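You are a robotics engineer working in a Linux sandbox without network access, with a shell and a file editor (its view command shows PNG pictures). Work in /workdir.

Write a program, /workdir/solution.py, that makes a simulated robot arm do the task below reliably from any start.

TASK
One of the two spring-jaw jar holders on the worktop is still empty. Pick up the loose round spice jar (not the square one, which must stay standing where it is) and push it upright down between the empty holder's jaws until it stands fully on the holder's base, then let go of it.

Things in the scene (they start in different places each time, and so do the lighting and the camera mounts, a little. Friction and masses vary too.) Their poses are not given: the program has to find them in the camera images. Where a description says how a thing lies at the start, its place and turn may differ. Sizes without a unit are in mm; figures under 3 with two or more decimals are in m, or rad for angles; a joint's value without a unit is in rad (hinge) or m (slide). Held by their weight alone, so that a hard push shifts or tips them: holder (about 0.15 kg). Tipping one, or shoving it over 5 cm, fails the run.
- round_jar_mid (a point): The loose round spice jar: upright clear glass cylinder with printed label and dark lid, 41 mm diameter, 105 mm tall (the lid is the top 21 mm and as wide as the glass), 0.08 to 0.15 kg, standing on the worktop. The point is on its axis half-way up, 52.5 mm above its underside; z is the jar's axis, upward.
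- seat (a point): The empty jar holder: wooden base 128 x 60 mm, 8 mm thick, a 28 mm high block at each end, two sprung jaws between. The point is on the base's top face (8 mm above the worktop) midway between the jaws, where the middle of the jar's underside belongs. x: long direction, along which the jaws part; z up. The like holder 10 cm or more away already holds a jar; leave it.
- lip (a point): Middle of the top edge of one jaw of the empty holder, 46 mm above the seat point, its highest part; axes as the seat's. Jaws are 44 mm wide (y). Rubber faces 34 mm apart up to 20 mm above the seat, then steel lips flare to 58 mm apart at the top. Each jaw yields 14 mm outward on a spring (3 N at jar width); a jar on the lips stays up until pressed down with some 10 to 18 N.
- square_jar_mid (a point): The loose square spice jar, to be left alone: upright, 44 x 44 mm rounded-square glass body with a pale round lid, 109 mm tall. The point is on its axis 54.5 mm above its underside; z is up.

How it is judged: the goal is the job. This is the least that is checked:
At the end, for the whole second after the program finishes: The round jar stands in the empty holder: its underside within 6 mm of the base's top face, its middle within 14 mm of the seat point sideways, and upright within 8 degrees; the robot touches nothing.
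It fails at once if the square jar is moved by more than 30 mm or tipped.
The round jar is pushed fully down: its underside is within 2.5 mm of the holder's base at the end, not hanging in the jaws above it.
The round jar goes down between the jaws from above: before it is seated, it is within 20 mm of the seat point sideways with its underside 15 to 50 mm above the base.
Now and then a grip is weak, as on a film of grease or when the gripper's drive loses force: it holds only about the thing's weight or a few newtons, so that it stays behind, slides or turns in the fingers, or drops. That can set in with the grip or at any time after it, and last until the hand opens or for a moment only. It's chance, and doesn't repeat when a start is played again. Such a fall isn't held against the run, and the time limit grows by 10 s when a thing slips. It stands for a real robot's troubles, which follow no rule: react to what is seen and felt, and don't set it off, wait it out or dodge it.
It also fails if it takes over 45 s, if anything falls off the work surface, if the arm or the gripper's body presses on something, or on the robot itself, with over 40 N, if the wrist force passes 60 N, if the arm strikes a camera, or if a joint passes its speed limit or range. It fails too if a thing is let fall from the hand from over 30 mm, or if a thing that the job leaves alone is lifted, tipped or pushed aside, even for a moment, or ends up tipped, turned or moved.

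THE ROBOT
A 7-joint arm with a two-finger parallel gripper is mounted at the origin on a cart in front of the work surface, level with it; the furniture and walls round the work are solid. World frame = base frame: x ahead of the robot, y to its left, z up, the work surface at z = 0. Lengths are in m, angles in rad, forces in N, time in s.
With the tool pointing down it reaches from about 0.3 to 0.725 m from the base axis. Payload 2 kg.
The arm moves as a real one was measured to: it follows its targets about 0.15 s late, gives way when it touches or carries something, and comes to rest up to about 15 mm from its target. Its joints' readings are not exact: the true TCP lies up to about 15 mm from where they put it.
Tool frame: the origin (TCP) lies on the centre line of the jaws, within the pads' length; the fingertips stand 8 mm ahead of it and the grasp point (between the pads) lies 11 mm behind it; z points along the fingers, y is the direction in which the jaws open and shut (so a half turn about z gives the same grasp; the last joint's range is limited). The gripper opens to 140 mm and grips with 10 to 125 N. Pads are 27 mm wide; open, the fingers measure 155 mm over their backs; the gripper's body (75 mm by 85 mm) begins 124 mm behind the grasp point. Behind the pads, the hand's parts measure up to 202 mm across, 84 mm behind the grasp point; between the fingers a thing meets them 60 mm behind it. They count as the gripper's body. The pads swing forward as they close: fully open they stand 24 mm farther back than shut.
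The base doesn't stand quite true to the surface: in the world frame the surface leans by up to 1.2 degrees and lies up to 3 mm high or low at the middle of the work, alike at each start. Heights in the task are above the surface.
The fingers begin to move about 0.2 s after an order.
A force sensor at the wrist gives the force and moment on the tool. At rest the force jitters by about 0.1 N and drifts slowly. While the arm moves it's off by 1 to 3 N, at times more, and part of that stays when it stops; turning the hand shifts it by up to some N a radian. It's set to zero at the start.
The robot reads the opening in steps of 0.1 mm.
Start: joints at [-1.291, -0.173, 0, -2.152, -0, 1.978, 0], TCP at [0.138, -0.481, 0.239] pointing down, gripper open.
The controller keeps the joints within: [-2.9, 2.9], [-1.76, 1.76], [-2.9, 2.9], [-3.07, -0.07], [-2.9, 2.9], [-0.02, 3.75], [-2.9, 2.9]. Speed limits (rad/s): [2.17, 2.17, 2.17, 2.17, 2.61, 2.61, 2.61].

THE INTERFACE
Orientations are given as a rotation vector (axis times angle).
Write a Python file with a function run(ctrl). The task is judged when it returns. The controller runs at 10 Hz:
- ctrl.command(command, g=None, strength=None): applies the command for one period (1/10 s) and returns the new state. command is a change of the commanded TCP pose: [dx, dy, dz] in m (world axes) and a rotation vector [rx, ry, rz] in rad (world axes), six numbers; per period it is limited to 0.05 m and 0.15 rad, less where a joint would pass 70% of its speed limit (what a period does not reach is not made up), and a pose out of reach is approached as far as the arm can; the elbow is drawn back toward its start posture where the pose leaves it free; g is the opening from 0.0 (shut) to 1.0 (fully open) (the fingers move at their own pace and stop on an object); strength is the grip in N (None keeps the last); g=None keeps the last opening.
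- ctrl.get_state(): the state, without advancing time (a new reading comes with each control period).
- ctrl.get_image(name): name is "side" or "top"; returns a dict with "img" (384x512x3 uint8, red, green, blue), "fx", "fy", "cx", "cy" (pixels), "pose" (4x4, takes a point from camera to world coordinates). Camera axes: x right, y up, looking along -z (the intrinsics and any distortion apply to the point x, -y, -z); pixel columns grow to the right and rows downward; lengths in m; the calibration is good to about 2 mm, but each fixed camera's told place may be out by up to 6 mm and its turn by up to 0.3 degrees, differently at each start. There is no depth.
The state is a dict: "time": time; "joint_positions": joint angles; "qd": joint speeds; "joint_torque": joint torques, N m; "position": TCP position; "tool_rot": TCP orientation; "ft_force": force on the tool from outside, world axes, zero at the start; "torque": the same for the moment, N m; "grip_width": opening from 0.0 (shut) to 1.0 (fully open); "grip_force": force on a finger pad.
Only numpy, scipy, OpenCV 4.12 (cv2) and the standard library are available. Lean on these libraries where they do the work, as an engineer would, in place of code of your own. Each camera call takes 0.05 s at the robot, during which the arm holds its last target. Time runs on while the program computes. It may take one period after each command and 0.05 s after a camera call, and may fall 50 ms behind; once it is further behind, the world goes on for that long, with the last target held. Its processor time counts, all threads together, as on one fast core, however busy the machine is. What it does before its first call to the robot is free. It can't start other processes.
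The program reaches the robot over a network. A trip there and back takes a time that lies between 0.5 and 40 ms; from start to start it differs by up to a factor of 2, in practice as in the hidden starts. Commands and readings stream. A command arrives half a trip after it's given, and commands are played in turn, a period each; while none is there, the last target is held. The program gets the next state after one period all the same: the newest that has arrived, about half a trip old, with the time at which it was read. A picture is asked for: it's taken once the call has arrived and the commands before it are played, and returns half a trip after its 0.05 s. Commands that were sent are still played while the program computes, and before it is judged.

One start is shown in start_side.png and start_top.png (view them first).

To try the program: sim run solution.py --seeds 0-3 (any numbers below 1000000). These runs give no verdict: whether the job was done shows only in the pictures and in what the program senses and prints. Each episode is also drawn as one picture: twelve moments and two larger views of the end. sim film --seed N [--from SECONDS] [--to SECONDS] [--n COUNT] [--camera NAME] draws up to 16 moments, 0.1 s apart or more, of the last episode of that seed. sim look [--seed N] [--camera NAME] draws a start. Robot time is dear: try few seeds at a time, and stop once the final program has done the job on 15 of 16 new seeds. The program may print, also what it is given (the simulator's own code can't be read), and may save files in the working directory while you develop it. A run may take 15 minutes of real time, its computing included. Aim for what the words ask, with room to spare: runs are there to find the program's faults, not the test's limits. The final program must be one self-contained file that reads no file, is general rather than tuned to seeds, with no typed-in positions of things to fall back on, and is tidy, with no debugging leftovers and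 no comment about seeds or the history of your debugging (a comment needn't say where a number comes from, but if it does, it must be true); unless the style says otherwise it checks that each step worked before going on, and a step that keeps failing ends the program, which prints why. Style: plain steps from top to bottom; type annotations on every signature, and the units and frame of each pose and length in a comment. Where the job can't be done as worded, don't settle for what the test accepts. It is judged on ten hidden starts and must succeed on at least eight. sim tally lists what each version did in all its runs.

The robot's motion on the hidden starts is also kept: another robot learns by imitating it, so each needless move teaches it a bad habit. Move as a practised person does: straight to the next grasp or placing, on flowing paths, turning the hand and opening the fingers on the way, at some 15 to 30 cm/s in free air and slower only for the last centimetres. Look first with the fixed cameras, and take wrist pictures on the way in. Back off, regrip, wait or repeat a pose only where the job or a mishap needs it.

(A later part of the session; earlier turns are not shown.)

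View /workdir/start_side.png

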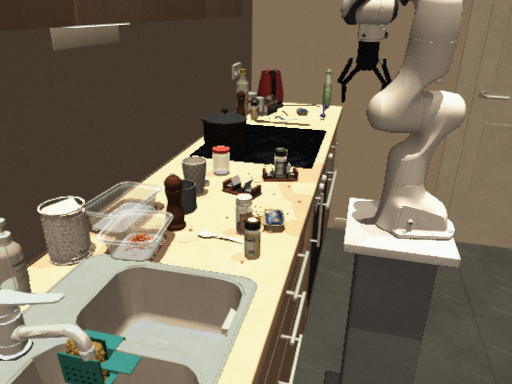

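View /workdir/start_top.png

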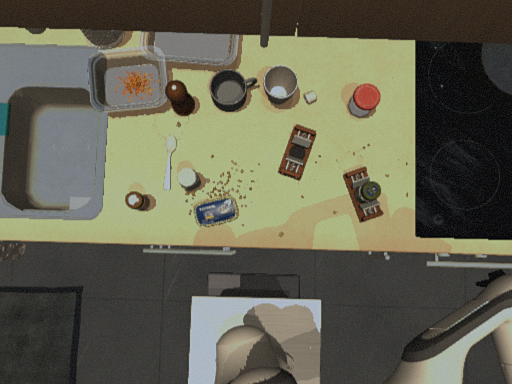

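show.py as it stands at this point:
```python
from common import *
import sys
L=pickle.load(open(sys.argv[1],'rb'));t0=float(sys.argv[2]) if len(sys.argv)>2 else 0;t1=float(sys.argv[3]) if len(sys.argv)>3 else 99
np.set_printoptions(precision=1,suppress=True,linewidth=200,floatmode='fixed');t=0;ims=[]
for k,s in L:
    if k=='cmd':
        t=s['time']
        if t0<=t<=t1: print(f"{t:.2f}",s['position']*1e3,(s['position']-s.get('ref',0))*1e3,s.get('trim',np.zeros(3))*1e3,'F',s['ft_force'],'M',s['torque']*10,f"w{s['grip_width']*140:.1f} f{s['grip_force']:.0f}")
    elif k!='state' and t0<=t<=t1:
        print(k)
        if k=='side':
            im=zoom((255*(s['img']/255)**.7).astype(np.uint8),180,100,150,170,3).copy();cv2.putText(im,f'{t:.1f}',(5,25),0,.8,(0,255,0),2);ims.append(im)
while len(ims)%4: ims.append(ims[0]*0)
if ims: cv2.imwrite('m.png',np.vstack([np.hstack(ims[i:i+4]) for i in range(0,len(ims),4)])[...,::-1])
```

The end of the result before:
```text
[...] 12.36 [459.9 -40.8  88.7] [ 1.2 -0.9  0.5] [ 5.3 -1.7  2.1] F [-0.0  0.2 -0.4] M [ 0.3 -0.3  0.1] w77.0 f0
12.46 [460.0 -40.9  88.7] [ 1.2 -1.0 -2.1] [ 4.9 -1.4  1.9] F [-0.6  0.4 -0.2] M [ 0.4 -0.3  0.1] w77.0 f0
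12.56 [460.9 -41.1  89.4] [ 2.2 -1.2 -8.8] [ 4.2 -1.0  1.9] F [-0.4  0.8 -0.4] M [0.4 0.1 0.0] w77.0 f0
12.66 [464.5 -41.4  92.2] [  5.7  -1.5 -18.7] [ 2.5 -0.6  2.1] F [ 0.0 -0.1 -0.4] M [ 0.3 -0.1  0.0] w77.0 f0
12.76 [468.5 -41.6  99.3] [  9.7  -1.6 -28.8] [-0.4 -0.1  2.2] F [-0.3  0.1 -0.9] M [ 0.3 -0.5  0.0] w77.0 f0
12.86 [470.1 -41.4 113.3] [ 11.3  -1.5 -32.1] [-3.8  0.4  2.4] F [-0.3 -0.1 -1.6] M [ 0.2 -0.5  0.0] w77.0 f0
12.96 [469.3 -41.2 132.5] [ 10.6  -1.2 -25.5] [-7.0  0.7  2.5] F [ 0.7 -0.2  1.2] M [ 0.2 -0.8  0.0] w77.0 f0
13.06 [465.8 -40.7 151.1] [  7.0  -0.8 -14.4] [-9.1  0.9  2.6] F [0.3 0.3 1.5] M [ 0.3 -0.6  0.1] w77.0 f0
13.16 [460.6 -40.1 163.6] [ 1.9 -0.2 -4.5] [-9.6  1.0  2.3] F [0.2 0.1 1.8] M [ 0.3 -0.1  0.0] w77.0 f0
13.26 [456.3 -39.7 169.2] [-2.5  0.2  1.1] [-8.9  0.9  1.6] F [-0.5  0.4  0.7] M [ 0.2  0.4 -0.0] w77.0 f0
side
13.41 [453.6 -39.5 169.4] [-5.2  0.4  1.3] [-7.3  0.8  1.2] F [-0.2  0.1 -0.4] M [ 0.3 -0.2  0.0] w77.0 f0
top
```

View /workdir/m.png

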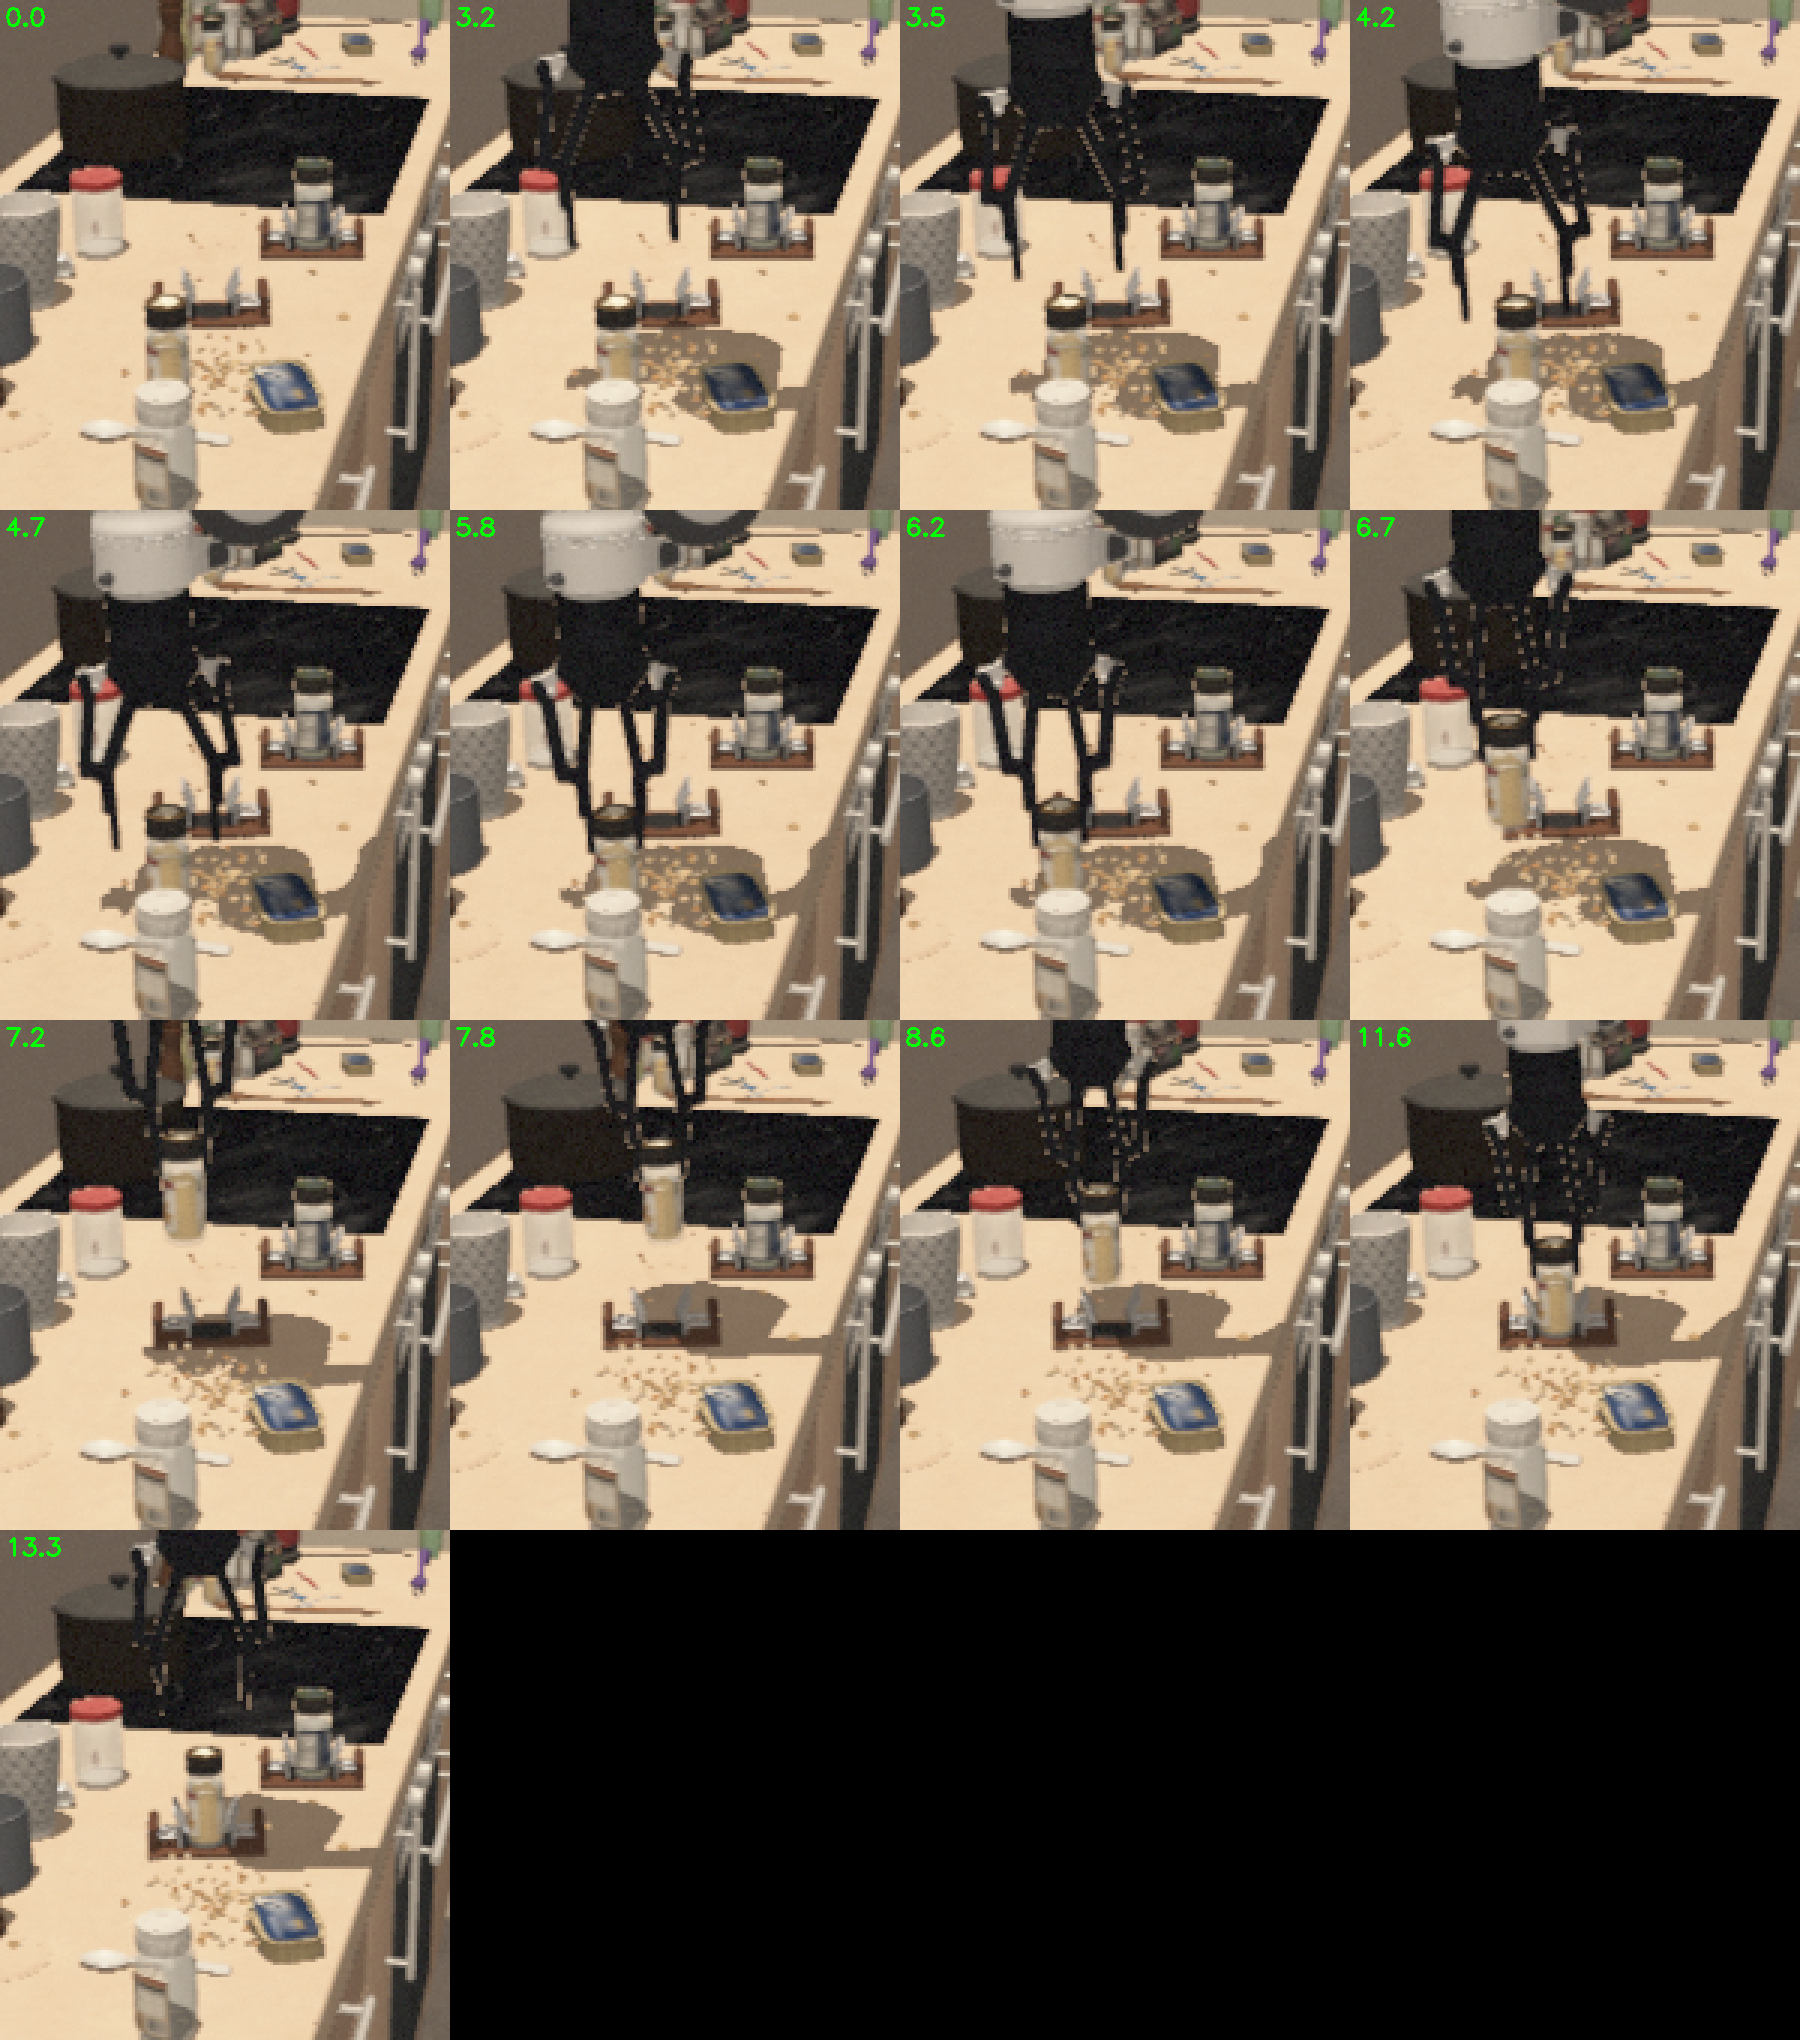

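```bash
cd /workdir; cat vis.py proto_body.py > proto.py; cat > cal.py <<'E'
import sys,pickle,glob
from proto import *
from scipy.interpolate import CubicHermiteSpline as C
np.set_printoptions(precision=4,suppress=True,linewidth=170)
runs=[]
for f in sys.argv[1:]:
    L=pickle.load(open(f,'rb'))
    top,side=[Picture(s) for k,s in L if k in('top','side')][:2]
    S=[s for k,s in L if k in('cmd',)];sp=C([s['time'] for s in S],[s['joint_positions'] for s in S],[s['qd'] for s in S])
    _,seat,yaw,*_=find_holders(top)[0];lid=top.locate(np.array(find_lid(top)[0][1],float),.105)
    s,_=match_outline(top,[LID+lid],2);zt=top.project(lid)+s;s,_=match_outline(side,[LID+lid],9);zs=side.project(lid)+s
    obs=[];gripped=False
    for i,(k,im) in enumerate(L):
        if k=='cmd' and im['grip_force']>5: gripped=True
        nxt=[s for kk,s in L[i:] if kk=='cmd']
        if k not in('top','side') or i<4 or not nxt: continue
        t=nxt[0]['time'];pic=Picture(im);w6,tl=frames(sp(t-.16))
        if k=='top': s,v=match_outline(pic,[place(w6,CAP)],16);obs.append((k,t,pic.project(place(w6,CAPC))+s,v,None))
        elif not gripped and nxt[0]['grip_width']>.5:
            B,tip=fingers(nxt[0]['grip_width']*.14);s,v=match_outline(pic,[place(tl,b) for b in B],9);obs.append((k,t,pic.project(place(tl,tip))+s,v,tip))
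    runs.append((Est(top,side,lid,seat),sp,zt,zs,obs))
def res(p,show=False):
    tau,cap,plane,tipz=p[0],p[1:4],p[4:7],p[7];o=[(cap-[.09,.07,0])/.005,plane/[.002,.012,.012],[tipz/.003]]
    for j,(E,sp,zt,zs,obs) in enumerate(runs):
        u=p[8+21*j:8+21*j+21];x=E.x.copy();x[:21]+=u*np.sqrt(np.diag(E.P))[:21];x[23:]=plane;o.append(u)
        lp=lambda x:E.jar(x)+[0,0,.105]
        o+=[(zt-E.pix(x,'top',lp))/.3,(zs-E.pix(x,'side',lp))/.3]
        if show: print('dq',x[:7]*1e3,'cams',x[7:19]*1e3)
        for k,t,z,v,tip in obs:
            q=sp(t-tau);w6,tl=frames(q+x[:7]);r=z-E.pix(x,k,lambda x:place(w6,cap) if k=='top' else place(tl,tip+[0,0,tipz]));o.append(r/.5)
            if show: print(' ',k,round(t,2),round(float(v),1),r.round(1),'v',((frames(sp(t-tau+.01))[1]-frames(q)[1])[:3,3]*100).round(2),'bias',((tl-frames(q)[1])[:3,3]*1e3).round(1))
    return np.concatenate(o)
p=np.r_[.16,.09,.068,0,0,0,0,0,np.zeros(21*len(runs))]
f=optimize.least_squares(res,p,loss='soft_l1',f_scale=2,x_scale='jac',max_nfev=25);res(f.x,True);print(f.x[:8],np.sqrt(np.diag(np.linalg.inv(f.jac.T@f.jac)))[:8])
E
python3 cal.py logs/*.pkl;  python3 show.py logs/21378823.pkl 9.5 14 | cut -c1-150
```

```text
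dq [-0.8342  3.082   3.418  -6.015   2.3663 -7.9669  0.    ] cams [-1.836  -1.7996 -0.7742 -0.033   0.8097  0.6899  0.2876 -0.8445  4.6508 -3.2568 -0.9491  0.033 ]
  top 1.73 5.2 [-0.1  0.2] v [ 0.16  0.25 -0.03] bias [-3.3  4.9 -4.7]
  top 2.49 6.0 [ 0.1 -0.1] v [ 0.07  0.28 -0.02] bias [-5.4  2.5 -4.8]
  top 3.14 6.1 [-0.2  0.1] v [ 0.07  0.29 -0.04] bias [-6.   0.4 -4.9]
  side 3.39 5.1 [-0.1  2.3] v [ 0.03  0.05 -0.12] bias [-6.3  0.  -4.8]
  side 3.64 6.4 [-0.  -0.1] v [ 0.02  0.01 -0.09] bias [-6.6  0.  -4.5]
  side 4.39 6.1 [ 0.1 -0.1] v [ 0.   -0.   -0.06] bias [-7.  -0.2 -4.4]
  side 4.84 5.7 [ 0.2 -0.7] v [ 0.    0.01 -0.01] bias [-7.1 -0.3 -4.4]
  top 5.0 6.1 [ 0.1 -0.2] v [0. 0. 0.] bias [-7.1 -0.4 -4.4]
  top 7.75 6.0 [-0.3 -0.2] v [-0.05 -0.17 -0.09] bias [-5.6  1.9 -4.8]
  top 8.91 5.8 [0.3 0. ] v [-0.   -0.   -0.01] bias [-6.3  2.1 -4.7]
dq [ 2.9676  2.3851  1.6988 -9.0249  0.4624 -3.0672  0.    ] cams [ 2.9033 -3.8799  1.3837 -2.6453 -1.6144  0.307   1.0951  0.5076 -0.707   0.6316 -0.3062  0.8359]
  top 1.71 5.2 [-0.   0.1] v [ 0.16  0.26 -0.03] bias [-2.9  4.6 -5.4]
  top 2.46 6.0 [ 0.  -0.1] v [ 0.08  0.28 -0.02] bias [-5.   2.4 -5.3]
  top 3.32 6.1 [-0.1  0.2] v [ 0.05  0.27 -0.04] bias [-5.8 -0.3 -5.3]
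  side 3.57 6.5 [-0.1 -0.1] v [ 0.03  0.05 -0.11] bias [-6.1 -0.5 -5.2]
  side 3.82 6.5 [ 0.1 -0.1] v [ 0.02  0.02 -0.08] bias [-6.5 -0.4 -5.1]
  side 4.57 6.0 [ 0. -0.] v [ 0.   -0.01 -0.06] bias [-7.  -0.5 -5. ]
  side 5.02 5.8 [0.1 0.2] v [ 0.01  0.   -0.01] bias [-7.2 -0.5 -4.9]
  top 5.17 5.9 [ 0.1 -0.2] v [0. 0. 0.] bias [-7.2 -0.6 -4.9]
  top 9.03 4.2 [0.1 0.1] v [ 0.   -0.16 -0.14] bias [-3.   4.9 -5.6]
  top 10.18 4.1 [-0.2  0.1] v [ 0. -0. -0.] bias [-3.6  5.5 -5.5]
[ 0.1467  0.0895  0.0698  0.0023 -0.0006  0.0001 -0.002   0.0024] [0.002  0.0017 0.0034 0.0021 0.0017 0.012  0.0098 0.0023]
9.57 [ 432.7 -305.1  150.2] [-0.1  0.8  8.0] [ 8.2 -0.6  1.3] F [ 0.1  1.2 -1.0] M [-0.0 -0.6  0.1] w38.5 f46
9.68 [ 431.9 -305.6  142.5] [-1.2  0.4  0.4] [ 8.4 -0.7  1.6] F [ 0.4  0.2 -2.8] M [-0.1 -0.5  0.0] w38.5 f46
9.78 [ 432.5 -306.3  140.5] [-0.6 -0.2 -1.6] [ 8.6 -0.6  2.1] F [-0.7  0.3 -1.2] M [ 0.3 -0.3 -0.1] w38.5 f46
9.88 [ 433.9 -307.0  140.9] [ 0.8 -0.9 -1.2] [ 8.3 -0.3  2.5] F [ 0.0  0.2 -1.0] M [ 0.1 -0.8 -0.1] w38.5 f46
side
10.03 [ 434.9 -307.2  141.1] [ 1.8 -1.2 -1.1] [7.8 0.1 2.8] F [-0.1  0.1 -1.6] M [ 0.0 -0.6  0.0] w38.5 f46
top
10.18 [ 435.0 -307.3  141.1] [ 1.9 -1.2  1.9] [7.2 0.5 2.8] F [-0.1  0.2 -1.3] M [ 0.0 -0.5 -0.0] w38.5 f46
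10.28 [ 434.9 -307.1  140.7] [ 1.8 -1.1  4.6] [6.7 0.8 2.8] F [ 0.3 -0.3 -1.2] M [-0.1 -0.7 -0.1] w38.5 f46
10.38 [ 434.3 -306.5  138.9] [ 1.2 -0.5  5.8] [6.3 0.9 2.8] F [ 0.5  0.1 -1.0] M [-0.1 -0.6 -0.0] w38.5 f46
10.47 [ 433.2 -305.6  136.1] [0.1 0.4 6.0] [6.3 0.8 2.8] F [ 0.5  0.1 -1.5] M [ 0.1 -0.5  0.2] w38.5 f46
10.57 [ 432.2 -304.9  133.3] [-0.9  1.1  6.2] [6.6 0.5 2.8] F [-0.0  0.2 -1.8] M [ 0.1 -0.4  0.0] w38.5 f46
10.68 [ 431.6 -304.4  130.9] [-1.5  1.6  6.8] [ 7.0 -0.0  2.8] F [-0.2 -0.1 -1.4] M [ 0.1 -0.3 -0.0] w38.5 f46
10.78 [ 431.5 -304.2  128.7] [-1.6  1.8  7.6] [ 7.5 -0.6  2.8] F [-0.3  0.5 -1.4] M [ 0.1 -0.2 -0.0] w38.5 f46
10.88 [ 431.7 -304.4  126.1] [-1.4  1.6  8.0] [ 7.9 -1.0  2.8] F [-0.0  0.4 -1.1] M [ 0.1 -0.3  0.0] w38.5 f46
10.97 [ 431.7 -304.8  123.0] [-1.4  1.2  7.9] [ 8.3 -1.4  2.8] F [-0.1  0.2 -0.3] M [0.3 1.7 0.1] w38.5 f47
11.07 [ 431.6 -305.3  119.8] [-1.5  0.7  7.7] [ 8.8 -1.6  2.8] F [-0.9  0.3 -0.4] M [0.3 1.5 0.0] w38.5 f47
11.18 [ 432.0 -305.8  116.7] [-1.1  0.2  7.6] [ 9.1 -1.7  2.8] F [-0.6  0.0 -0.7] M [0.3 1.5 0.1] w38.5 f47
11.28 [ 432.6 -306.1  113.7] [-0.5 -0.1  7.6] [ 9.2 -1.7  2.8] F [-0.4  0.6 -1.0] M [ 0.3  1.4 -0.1] w38.5 f47
11.38 [ 433.1 -306.2  110.7] [-0.0 -0.2  7.6] [ 9.3 -1.6  2.8] F [-0.1  0.5  0.6] M [0.4 2.9 0.1] w38.5 f47
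11.47 [ 433.8 -306.6  108.9] [ 0.7 -0.6  8.7] [ 9.0 -1.4  2.8] F [-0.3 -0.2  0.9] M [ 0.3  2.1 -0.0] w38.5 f47
11.57 [ 434.2 -306.9  107.3] [ 1.1 -0.8 10.2] [ 8.7 -1.2  2.8] F [-0.5  0.1  1.7] M [0.4 2.1 0.0] w38.5 f47
11.68 [ 434.1 -306.8  105.2] [ 1.0 -0.8 11.0] [ 8.4 -0.9  2.8] F [-0.6 -0.4  1.9] M [0.3 2.1 0.0] w38.5 f47
11.78 [ 434.0 -306.7  102.4] [ 0.9 -0.7 11.3] [ 8.1 -0.7  2.8] F [-0.3  0.3  1.4] M [-0.1  1.6  0.0] w38.5 f47
11.88 [ 433.9 -306.5   99.0] [ 0.8 -0.5 10.9] [ 7.9 -0.6  2.8] F [-0.6  0.1  2.2] M [-0.2  1.1  0.1] w38.5 f47
11.97 [ 434.0 -306.4   96.0] [ 0.9 -0.4 10.9] [ 7.6 -0.5  2.8] F [-0.2 -0.7  2.3] M [-0.2  1.1  0.1] w38.5 f47
12.07 [ 433.9 -306.4   93.2] [ 0.8 -0.3 11.1] [ 7.4 -0.4  2.8] F [0.2 0.3 1.6] M [-0.2  0.7  0.1] w38.5 f47
12.18 [ 433.8 -306.3   90.5] [ 0.7 -0.3 11.4] [ 7.2 -0.3  2.8] F [-0.5  0.2  2.1] M [-0.2  0.5  0.1] w38.5 f47
12.28 [ 433.7 -306.3   87.6] [ 0.6 -0.2 11.5] [ 7.0 -0.2  2.8] F [-0.1  0.2  1.9] M [-0.4  0.2  0.0] w38.5 f47
12.38 [ 433.6 -306.2   84.6] [ 0.5 -0.2 11.5] [ 6.8 -0.1  2.8] F [-0.4 -0.2  3.3] M [ 0.3  1.0 -0.1] w38.5 f47
12.47 [ 433.6 -306.0   83.3] [ 0.4  0.1 13.1] [ 6.7 -0.2  2.8] F [-1.1  0.6  6.3] M [ 1.2  3.5 -0.0] w38.5 f49
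12.57 [ 433.5 -306.0   82.6] [ 0.4  0.0 15.5] [ 6.6 -0.2  2.8] F [-0.8  0.8  7.0] M [ 1.4  2.7 -0.0] w38.5 f49
12.68 [ 433.4 -305.9   80.7] [ 0.3  0.1 16.6] [ 6.5 -0.2  2.8] F [-0.6  0.9  7.4] M [ 1.1  2.1 -0.0] w38.6 f52
12.78 [ 433.6 -306.0   80.5] [ 0.5  0.0 19.4] [ 6.4 -0.2  2.8] F [-2.9  2.0 14.3] M [5.8 9.1 0.0] w38.4 f59
12.88 [ 433.5 -306.0   80.5] [ 0.4  0.0 22.4] [ 6.2 -0.2  2.8] F [-3.1  2.2 16.0] M [ 5.7 10.0  0.1] w38.4 f59
12.97 [ 433.5 -306.0   80.4] [ 0.4  0.1 25.3] [ 6.1 -0.2  2.8] F [-3.4  2.0 18.7] M [ 6.1 11.6  0.2] w38.4 f59
13.07 [ 433.4 -306.0   80.3] [ 0.3  0.1 28.2] [ 6.0 -0.2  2.8] F [-4.3  2.8 22.1] M [ 7.1 13.9  0.3] w38.4 f59
13.18 [ 433.4 -306.0   80.3] [ 0.3  0.1 31.2] [ 5.9 -0.3  2.8] F [-4.7  2.8 24.7] M [ 8.2 15.8  0.1] w38.4 f60
side
13.32 [ 433.4 -306.0   80.2] [ 0.3  0.0 20.7] [ 5.9 -0.3  2.8] F [-4.9  3.1 27.2] M [ 9.0 17.6  0.2] w38.4 f60
13.43 [ 433.7 -306.1   80.5] [ 0.6 -0.1 10.6] [ 5.9 -0.3  2.8] F [-4.0  2.3 18.7] M [ 6.6 14.5  0.1] w38.4 f59
13.53 [ 434.0 -306.2   80.7] [ 0.9 -0.2  0.4] [ 5.9 -0.3  2.8] F [-2.2  1.2  8.3] M [2.5 8.4 0.1] w38.4 f59
13.62 [ 434.4 -306.2   80.9] [ 1.3 -0.2  0.6] [ 5.9 -0.3  2.8] F [ 0.1  0.0 -0.9] M [-1.4  1.1 -0.1] w38.4 f59
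13.72 [ 435.2 -306.0   81.3] [2.0 0.1 1.0] [ 5.9 -0.3  2.8] F [-0.2  0.4 -0.0] M [0.2 0.1 0.0] w60.7 f0
13.82 [ 436.1 -305.9   81.8] [3.0 0.2 1.5] [ 5.9 -0.3  2.8] F [ 0.4  0.3 -0.5] M [ 0.2 -0.2  0.1] w76.8 f0
13.93 [ 436.4 -305.8   82.0] [3.3 0.2 1.7] [ 5.9 -0.3  2.8] F [-0.0  0.6 -0.3] M [ 0.1 -0.3  0.0] w77.0 f0
```

```bash
cd /workdir; python3 show.py logs/21378823.pkl 4.9 9.6 | cut -c1-150; python3 show.py logs/21378823.pkl 4.9 >/dev/null
```

View /workdir/m.png

```text
5.02 [443.1 216.6  81.8] [ 0.8  0.6 -0.5] [ 7.2  2.8 -1.6] F [ 0.0 -0.1  0.4] M [ 0.3 -0.8  0.0] w85.4 f0
top
5.17 [443.0 217.0  81.9] [ 0.8  1.0 -0.4] [ 6.9  2.5 -1.4] F [-0.0  0.3  0.2] M [ 0.5 -0.7 -0.1] w85.4 f0
5.27 [443.0 217.0  81.9] [ 0.8  1.0 -0.4] [ 6.7  2.2 -1.3] F [0.0 0.5 0.3] M [ 0.3 -0.8  0.1] w85.4 f0
5.37 [443.1 216.8  81.9] [ 0.8  0.8 -0.4] [ 6.5  1.9 -1.2] F [0.2 0.3 0.5] M [ 0.3 -0.9  0.1] w63.1 f0
5.47 [443.3 216.8  81.9] [ 1.0  0.8 -0.4] [ 6.1  1.7 -1.0] F [-5.8 -2.0 27.0] M [-8.8 18.2  0.1] w38.8 f40
5.57 [443.9 216.9  82.3] [1.6 0.9 0.0] [ 5.7  1.4 -1.0] F [0.3 0.3 1.0] M [-0.1 -0.0  0.0] w38.1 f60
5.67 [443.9 217.0  82.3] [ 1.7  1.0 -0.0] [ 5.2  1.1 -1.0] F [0.0 0.0 1.9] M [-0.2 -1.0 -0.0] w38.1 f60
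5.77 [444.0 217.0  82.3] [ 1.7  1.0 -0.0] [ 4.6  0.8 -1.0] F [-0.5  0.3  2.2] M [ 0.5 -0.7 -0.0] w38.1 f60
5.87 [444.0 217.0  82.3] [ 1.7  1.0 -0.0] [ 4.1  0.5 -1.0] F [0.2 0.2 2.6] M [ 0.2 -0.8 -0.0] w38.1 f60
5.97 [443.9 216.9  82.2] [ 1.6  0.9 -0.1] [ 3.6  0.2 -1.0] F [0.0 0.6 1.5] M [ 1.2 -2.9  0.1] w38.5 f47
side
6.12 [443.9 217.0  82.2] [ 1.6  1.0 -3.2] [ 3.2 -0.1 -1.0] F [0.4 0.4 1.8] M [ 0.9 -3.3  0.0] w38.5 f47
6.22 [443.9 216.9  82.3] [  1.7   1.0 -12.1] [ 2.7 -0.3 -0.8] F [-0.0  0.5  0.1] M [ 1.0 -1.8  0.0] w38.5 f47
6.32 [444.6 217.0  83.5] [  2.3   1.1 -25.7] [ 2.0 -0.7 -0.5] F [-0.7  0.1 -3.2] M [ 0.4  0.2 -0.0] w38.5 f47
6.42 [448.1 217.4  90.7] [  5.8   1.4 -38.2] [ 0.2 -1.1 -0.2] F [ 0.2  0.7 -2.8] M [ 0.7 -0.6  0.1] w38.5 f47
side
6.57 [452.7 215.8 116.5] [ 10.4  -0.2 -32.5] [-2.9 -1.0 -0.2] F [ 0.1  0.9 -0.8] M [ 1.0 -1.0  0.0] w38.5 f47
6.67 [452.1 213.9 134.3] [ 10.0  -2.1 -34.8] [-5.8 -0.4 -0.1] F [-0.5 -0.7 -0.9] M [0.5 0.1 0.1] w38.5 f47
6.77 [449.7 212.7 153.4] [  7.8  -2.6 -35.8] [-8.1  0.6 -0.0] F [-0.1 -0.3 -1.3] M [0.8 0.2 0.1] w38.5 f47
6.87 [446.9 212.1 174.3] [  5.2   2.6 -36.0] [-9.5  1.9  0.2] F [ 1.0  1.4 -1.8] M [1.4 0.1 0.1] w38.5 f47
side
7.03 [442.9 207.2 205.7] [  1.7  13.7 -22.8] [-9.9  2.4  0.4] F [-0.3  1.1  0.4] M [ 2.4 -0.3  0.0] w38.5 f47
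7.12 [440.6 198.0 217.8] [  0.0  30.4 -19.2] [-9.7  2.9  1.2] F [-1.1  3.8 -0.1] M [ 4.0  0.6 -0.0] w38.5 f47
7.22 [439.6 178.7 228.2] [-0.3 41.1 -9.6] [-9.3  3.1  2.6] F [-0.9  0.9 -2.8] M [2.9 0.3 0.0] w38.5 f47
7.33 [439.7 151.3 235.4] [ 0.5 43.8 -2.3] [-9.2  3.2  3.2] F [-0.6 -0.2  0.0] M [ 1.8 -1.0  0.0] w38.5 f47
7.42 [439.5 120.5 237.6] [ 0.8 43.2 -0.2] [-9.2  3.2  3.3] F [ 0.3 -0.1 -0.9] M [ 0.0 -1.5  0.0] w38.5 f47
side
7.58 [437.4  80.2 236.7] [-0.9 33.2 -1.0] [-8.7  3.3  3.6] F [-0.3 -2.3 -1.6] M [-3.1 -1.5 -0.1] w38.5 f47
7.67 [435.9  61.8 236.5] [-1.9 45.2 -1.3] [-8.0  3.2  4.0] F [ 0.2  0.0 -1.6] M [ 2.1 -1.0 -0.0] w38.5 f47
7.78 [435.2  36.1 236.6] [-2.2 49.7 -1.1] [-7.1  3.2  4.3] F [-0.2  0.7 -0.4] M [ 1.9 -1.1 -0.0] w38.5 f47
7.88 [434.8   3.8 237.3] [-2.1 47.7 -0.4] [-6.2  3.2  4.4] F [-0.1  1.0 -1.7] M [ 0.0 -1.2  0.1] w38.5 f47
7.97 [433.8 -29.1 237.9] [-2.7 45.1  0.2] [-5.2  3.2  4.4] F [ 0.5  0.5 -0.3] M [-0.9 -1.2 -0.0] w38.5 f47
8.07 [430.7 -59.5 237.3] [-5.3 45.0 -0.5] [-3.4  3.1  4.5] F [-1.4  0.8 -1.0] M [-0.6 -1.1  0.0] w38.5 f47
8.18 [427.0 -88.1 237.7] [-8.5 46.7 -0.0] [-0.6  3.1  4.5] F [-0.2 -0.0 -1.6] M [-0.4 -0.6  0.1] w38.5 f47
8.28 [ 424.4 -116.2  240.0] [-10.5  48.8   2.2] [2.8 3.0 3.8] F [-1.2  0.6 -0.9] M [-0.1 -0.0  0.0] w38.5 f47
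8.38 [ 423.9 -144.8  242.1] [-10.4  50.5   4.3] [6.2 2.9 2.5] F [-0.5  0.3  1.0] M [-0.0  0.3  0.0] w38.5 f47
8.47 [ 426.0 -173.9  242.5] [-7.8 51.7  4.7] [8.8 2.8 1.1] F [ 0.5  0.7 -2.7] M [ 0.3 -0.1  0.1] w38.5 f47
8.57 [ 428.8 -204.1  241.2] [-4.4 51.6  3.3] [10.4  2.7  0.1] F [ 0.9  0.9 -2.0] M [ 0.2 -0.3  0.1] w38.5 f47
8.68 [ 430.9 -235.5  239.0] [-1.7 47.2  6.2] [11.2  2.7 -0.1] F [-0.4 -0.1 -2.7] M [-0.1 -0.5  0.1] w38.5 f47
8.78 [ 431.5 -266.2  235.1] [-0.8 32.5 16.1] [11.6  2.5  0.3] F [ 0.6 -1.5 -0.5] M [-1.8 -0.7 -0.1] w38.5 f47
8.88 [ 431.5 -289.3  225.3] [-0.7 15.2 21.9] [11.9  2.1  0.5] F [-0.2 -2.6 -0.0] M [-2.8 -0.6  0.1] w38.5 f47
top
9.03 [ 432.5 -302.4  201.8] [ 0.3  3.2 11.5] [11.8  1.7  0.9] F [-0.3 -1.6 -3.3] M [-1.1 -0.7  0.0] w38.5 f46
9.12 [ 434.6 -303.2  191.1] [ 2.2  2.5 12.8] [11.1  1.1  1.1] F [-0.1  0.4 -1.3] M [ 0.1 -1.5 -0.1] w38.5 f46
side
9.28 [ 436.6 -303.5  178.8] [ 4.1  2.3 12.5] [9.9 0.5 1.4] F [ 0.2  0.7 -1.7] M [ 0.4 -1.5  0.0] w38.5 f46
9.38 [ 436.1 -304.1  171.4] [ 3.5  1.7 17.2] [ 8.8 -0.0  1.4] F [-0.2 -0.9 -0.9] M [ 0.2 -1.6  0.0] w38.5 f46
9.47 [ 434.6 -304.6  161.4] [ 1.9  1.2 16.1] [ 8.2 -0.4  1.3] F [-0.3  0.0 -1.3] M [-0.0 -1.2 -0.0] w38.5 f46
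9.57 [ 432.7 -305.1  150.2] [-0.1  0.8  8.0] [ 8.2 -0.6  1.3] F [ 0.1  1.2 -1.0] M [-0.0 -0.6  0.1] w38.5 f46
```

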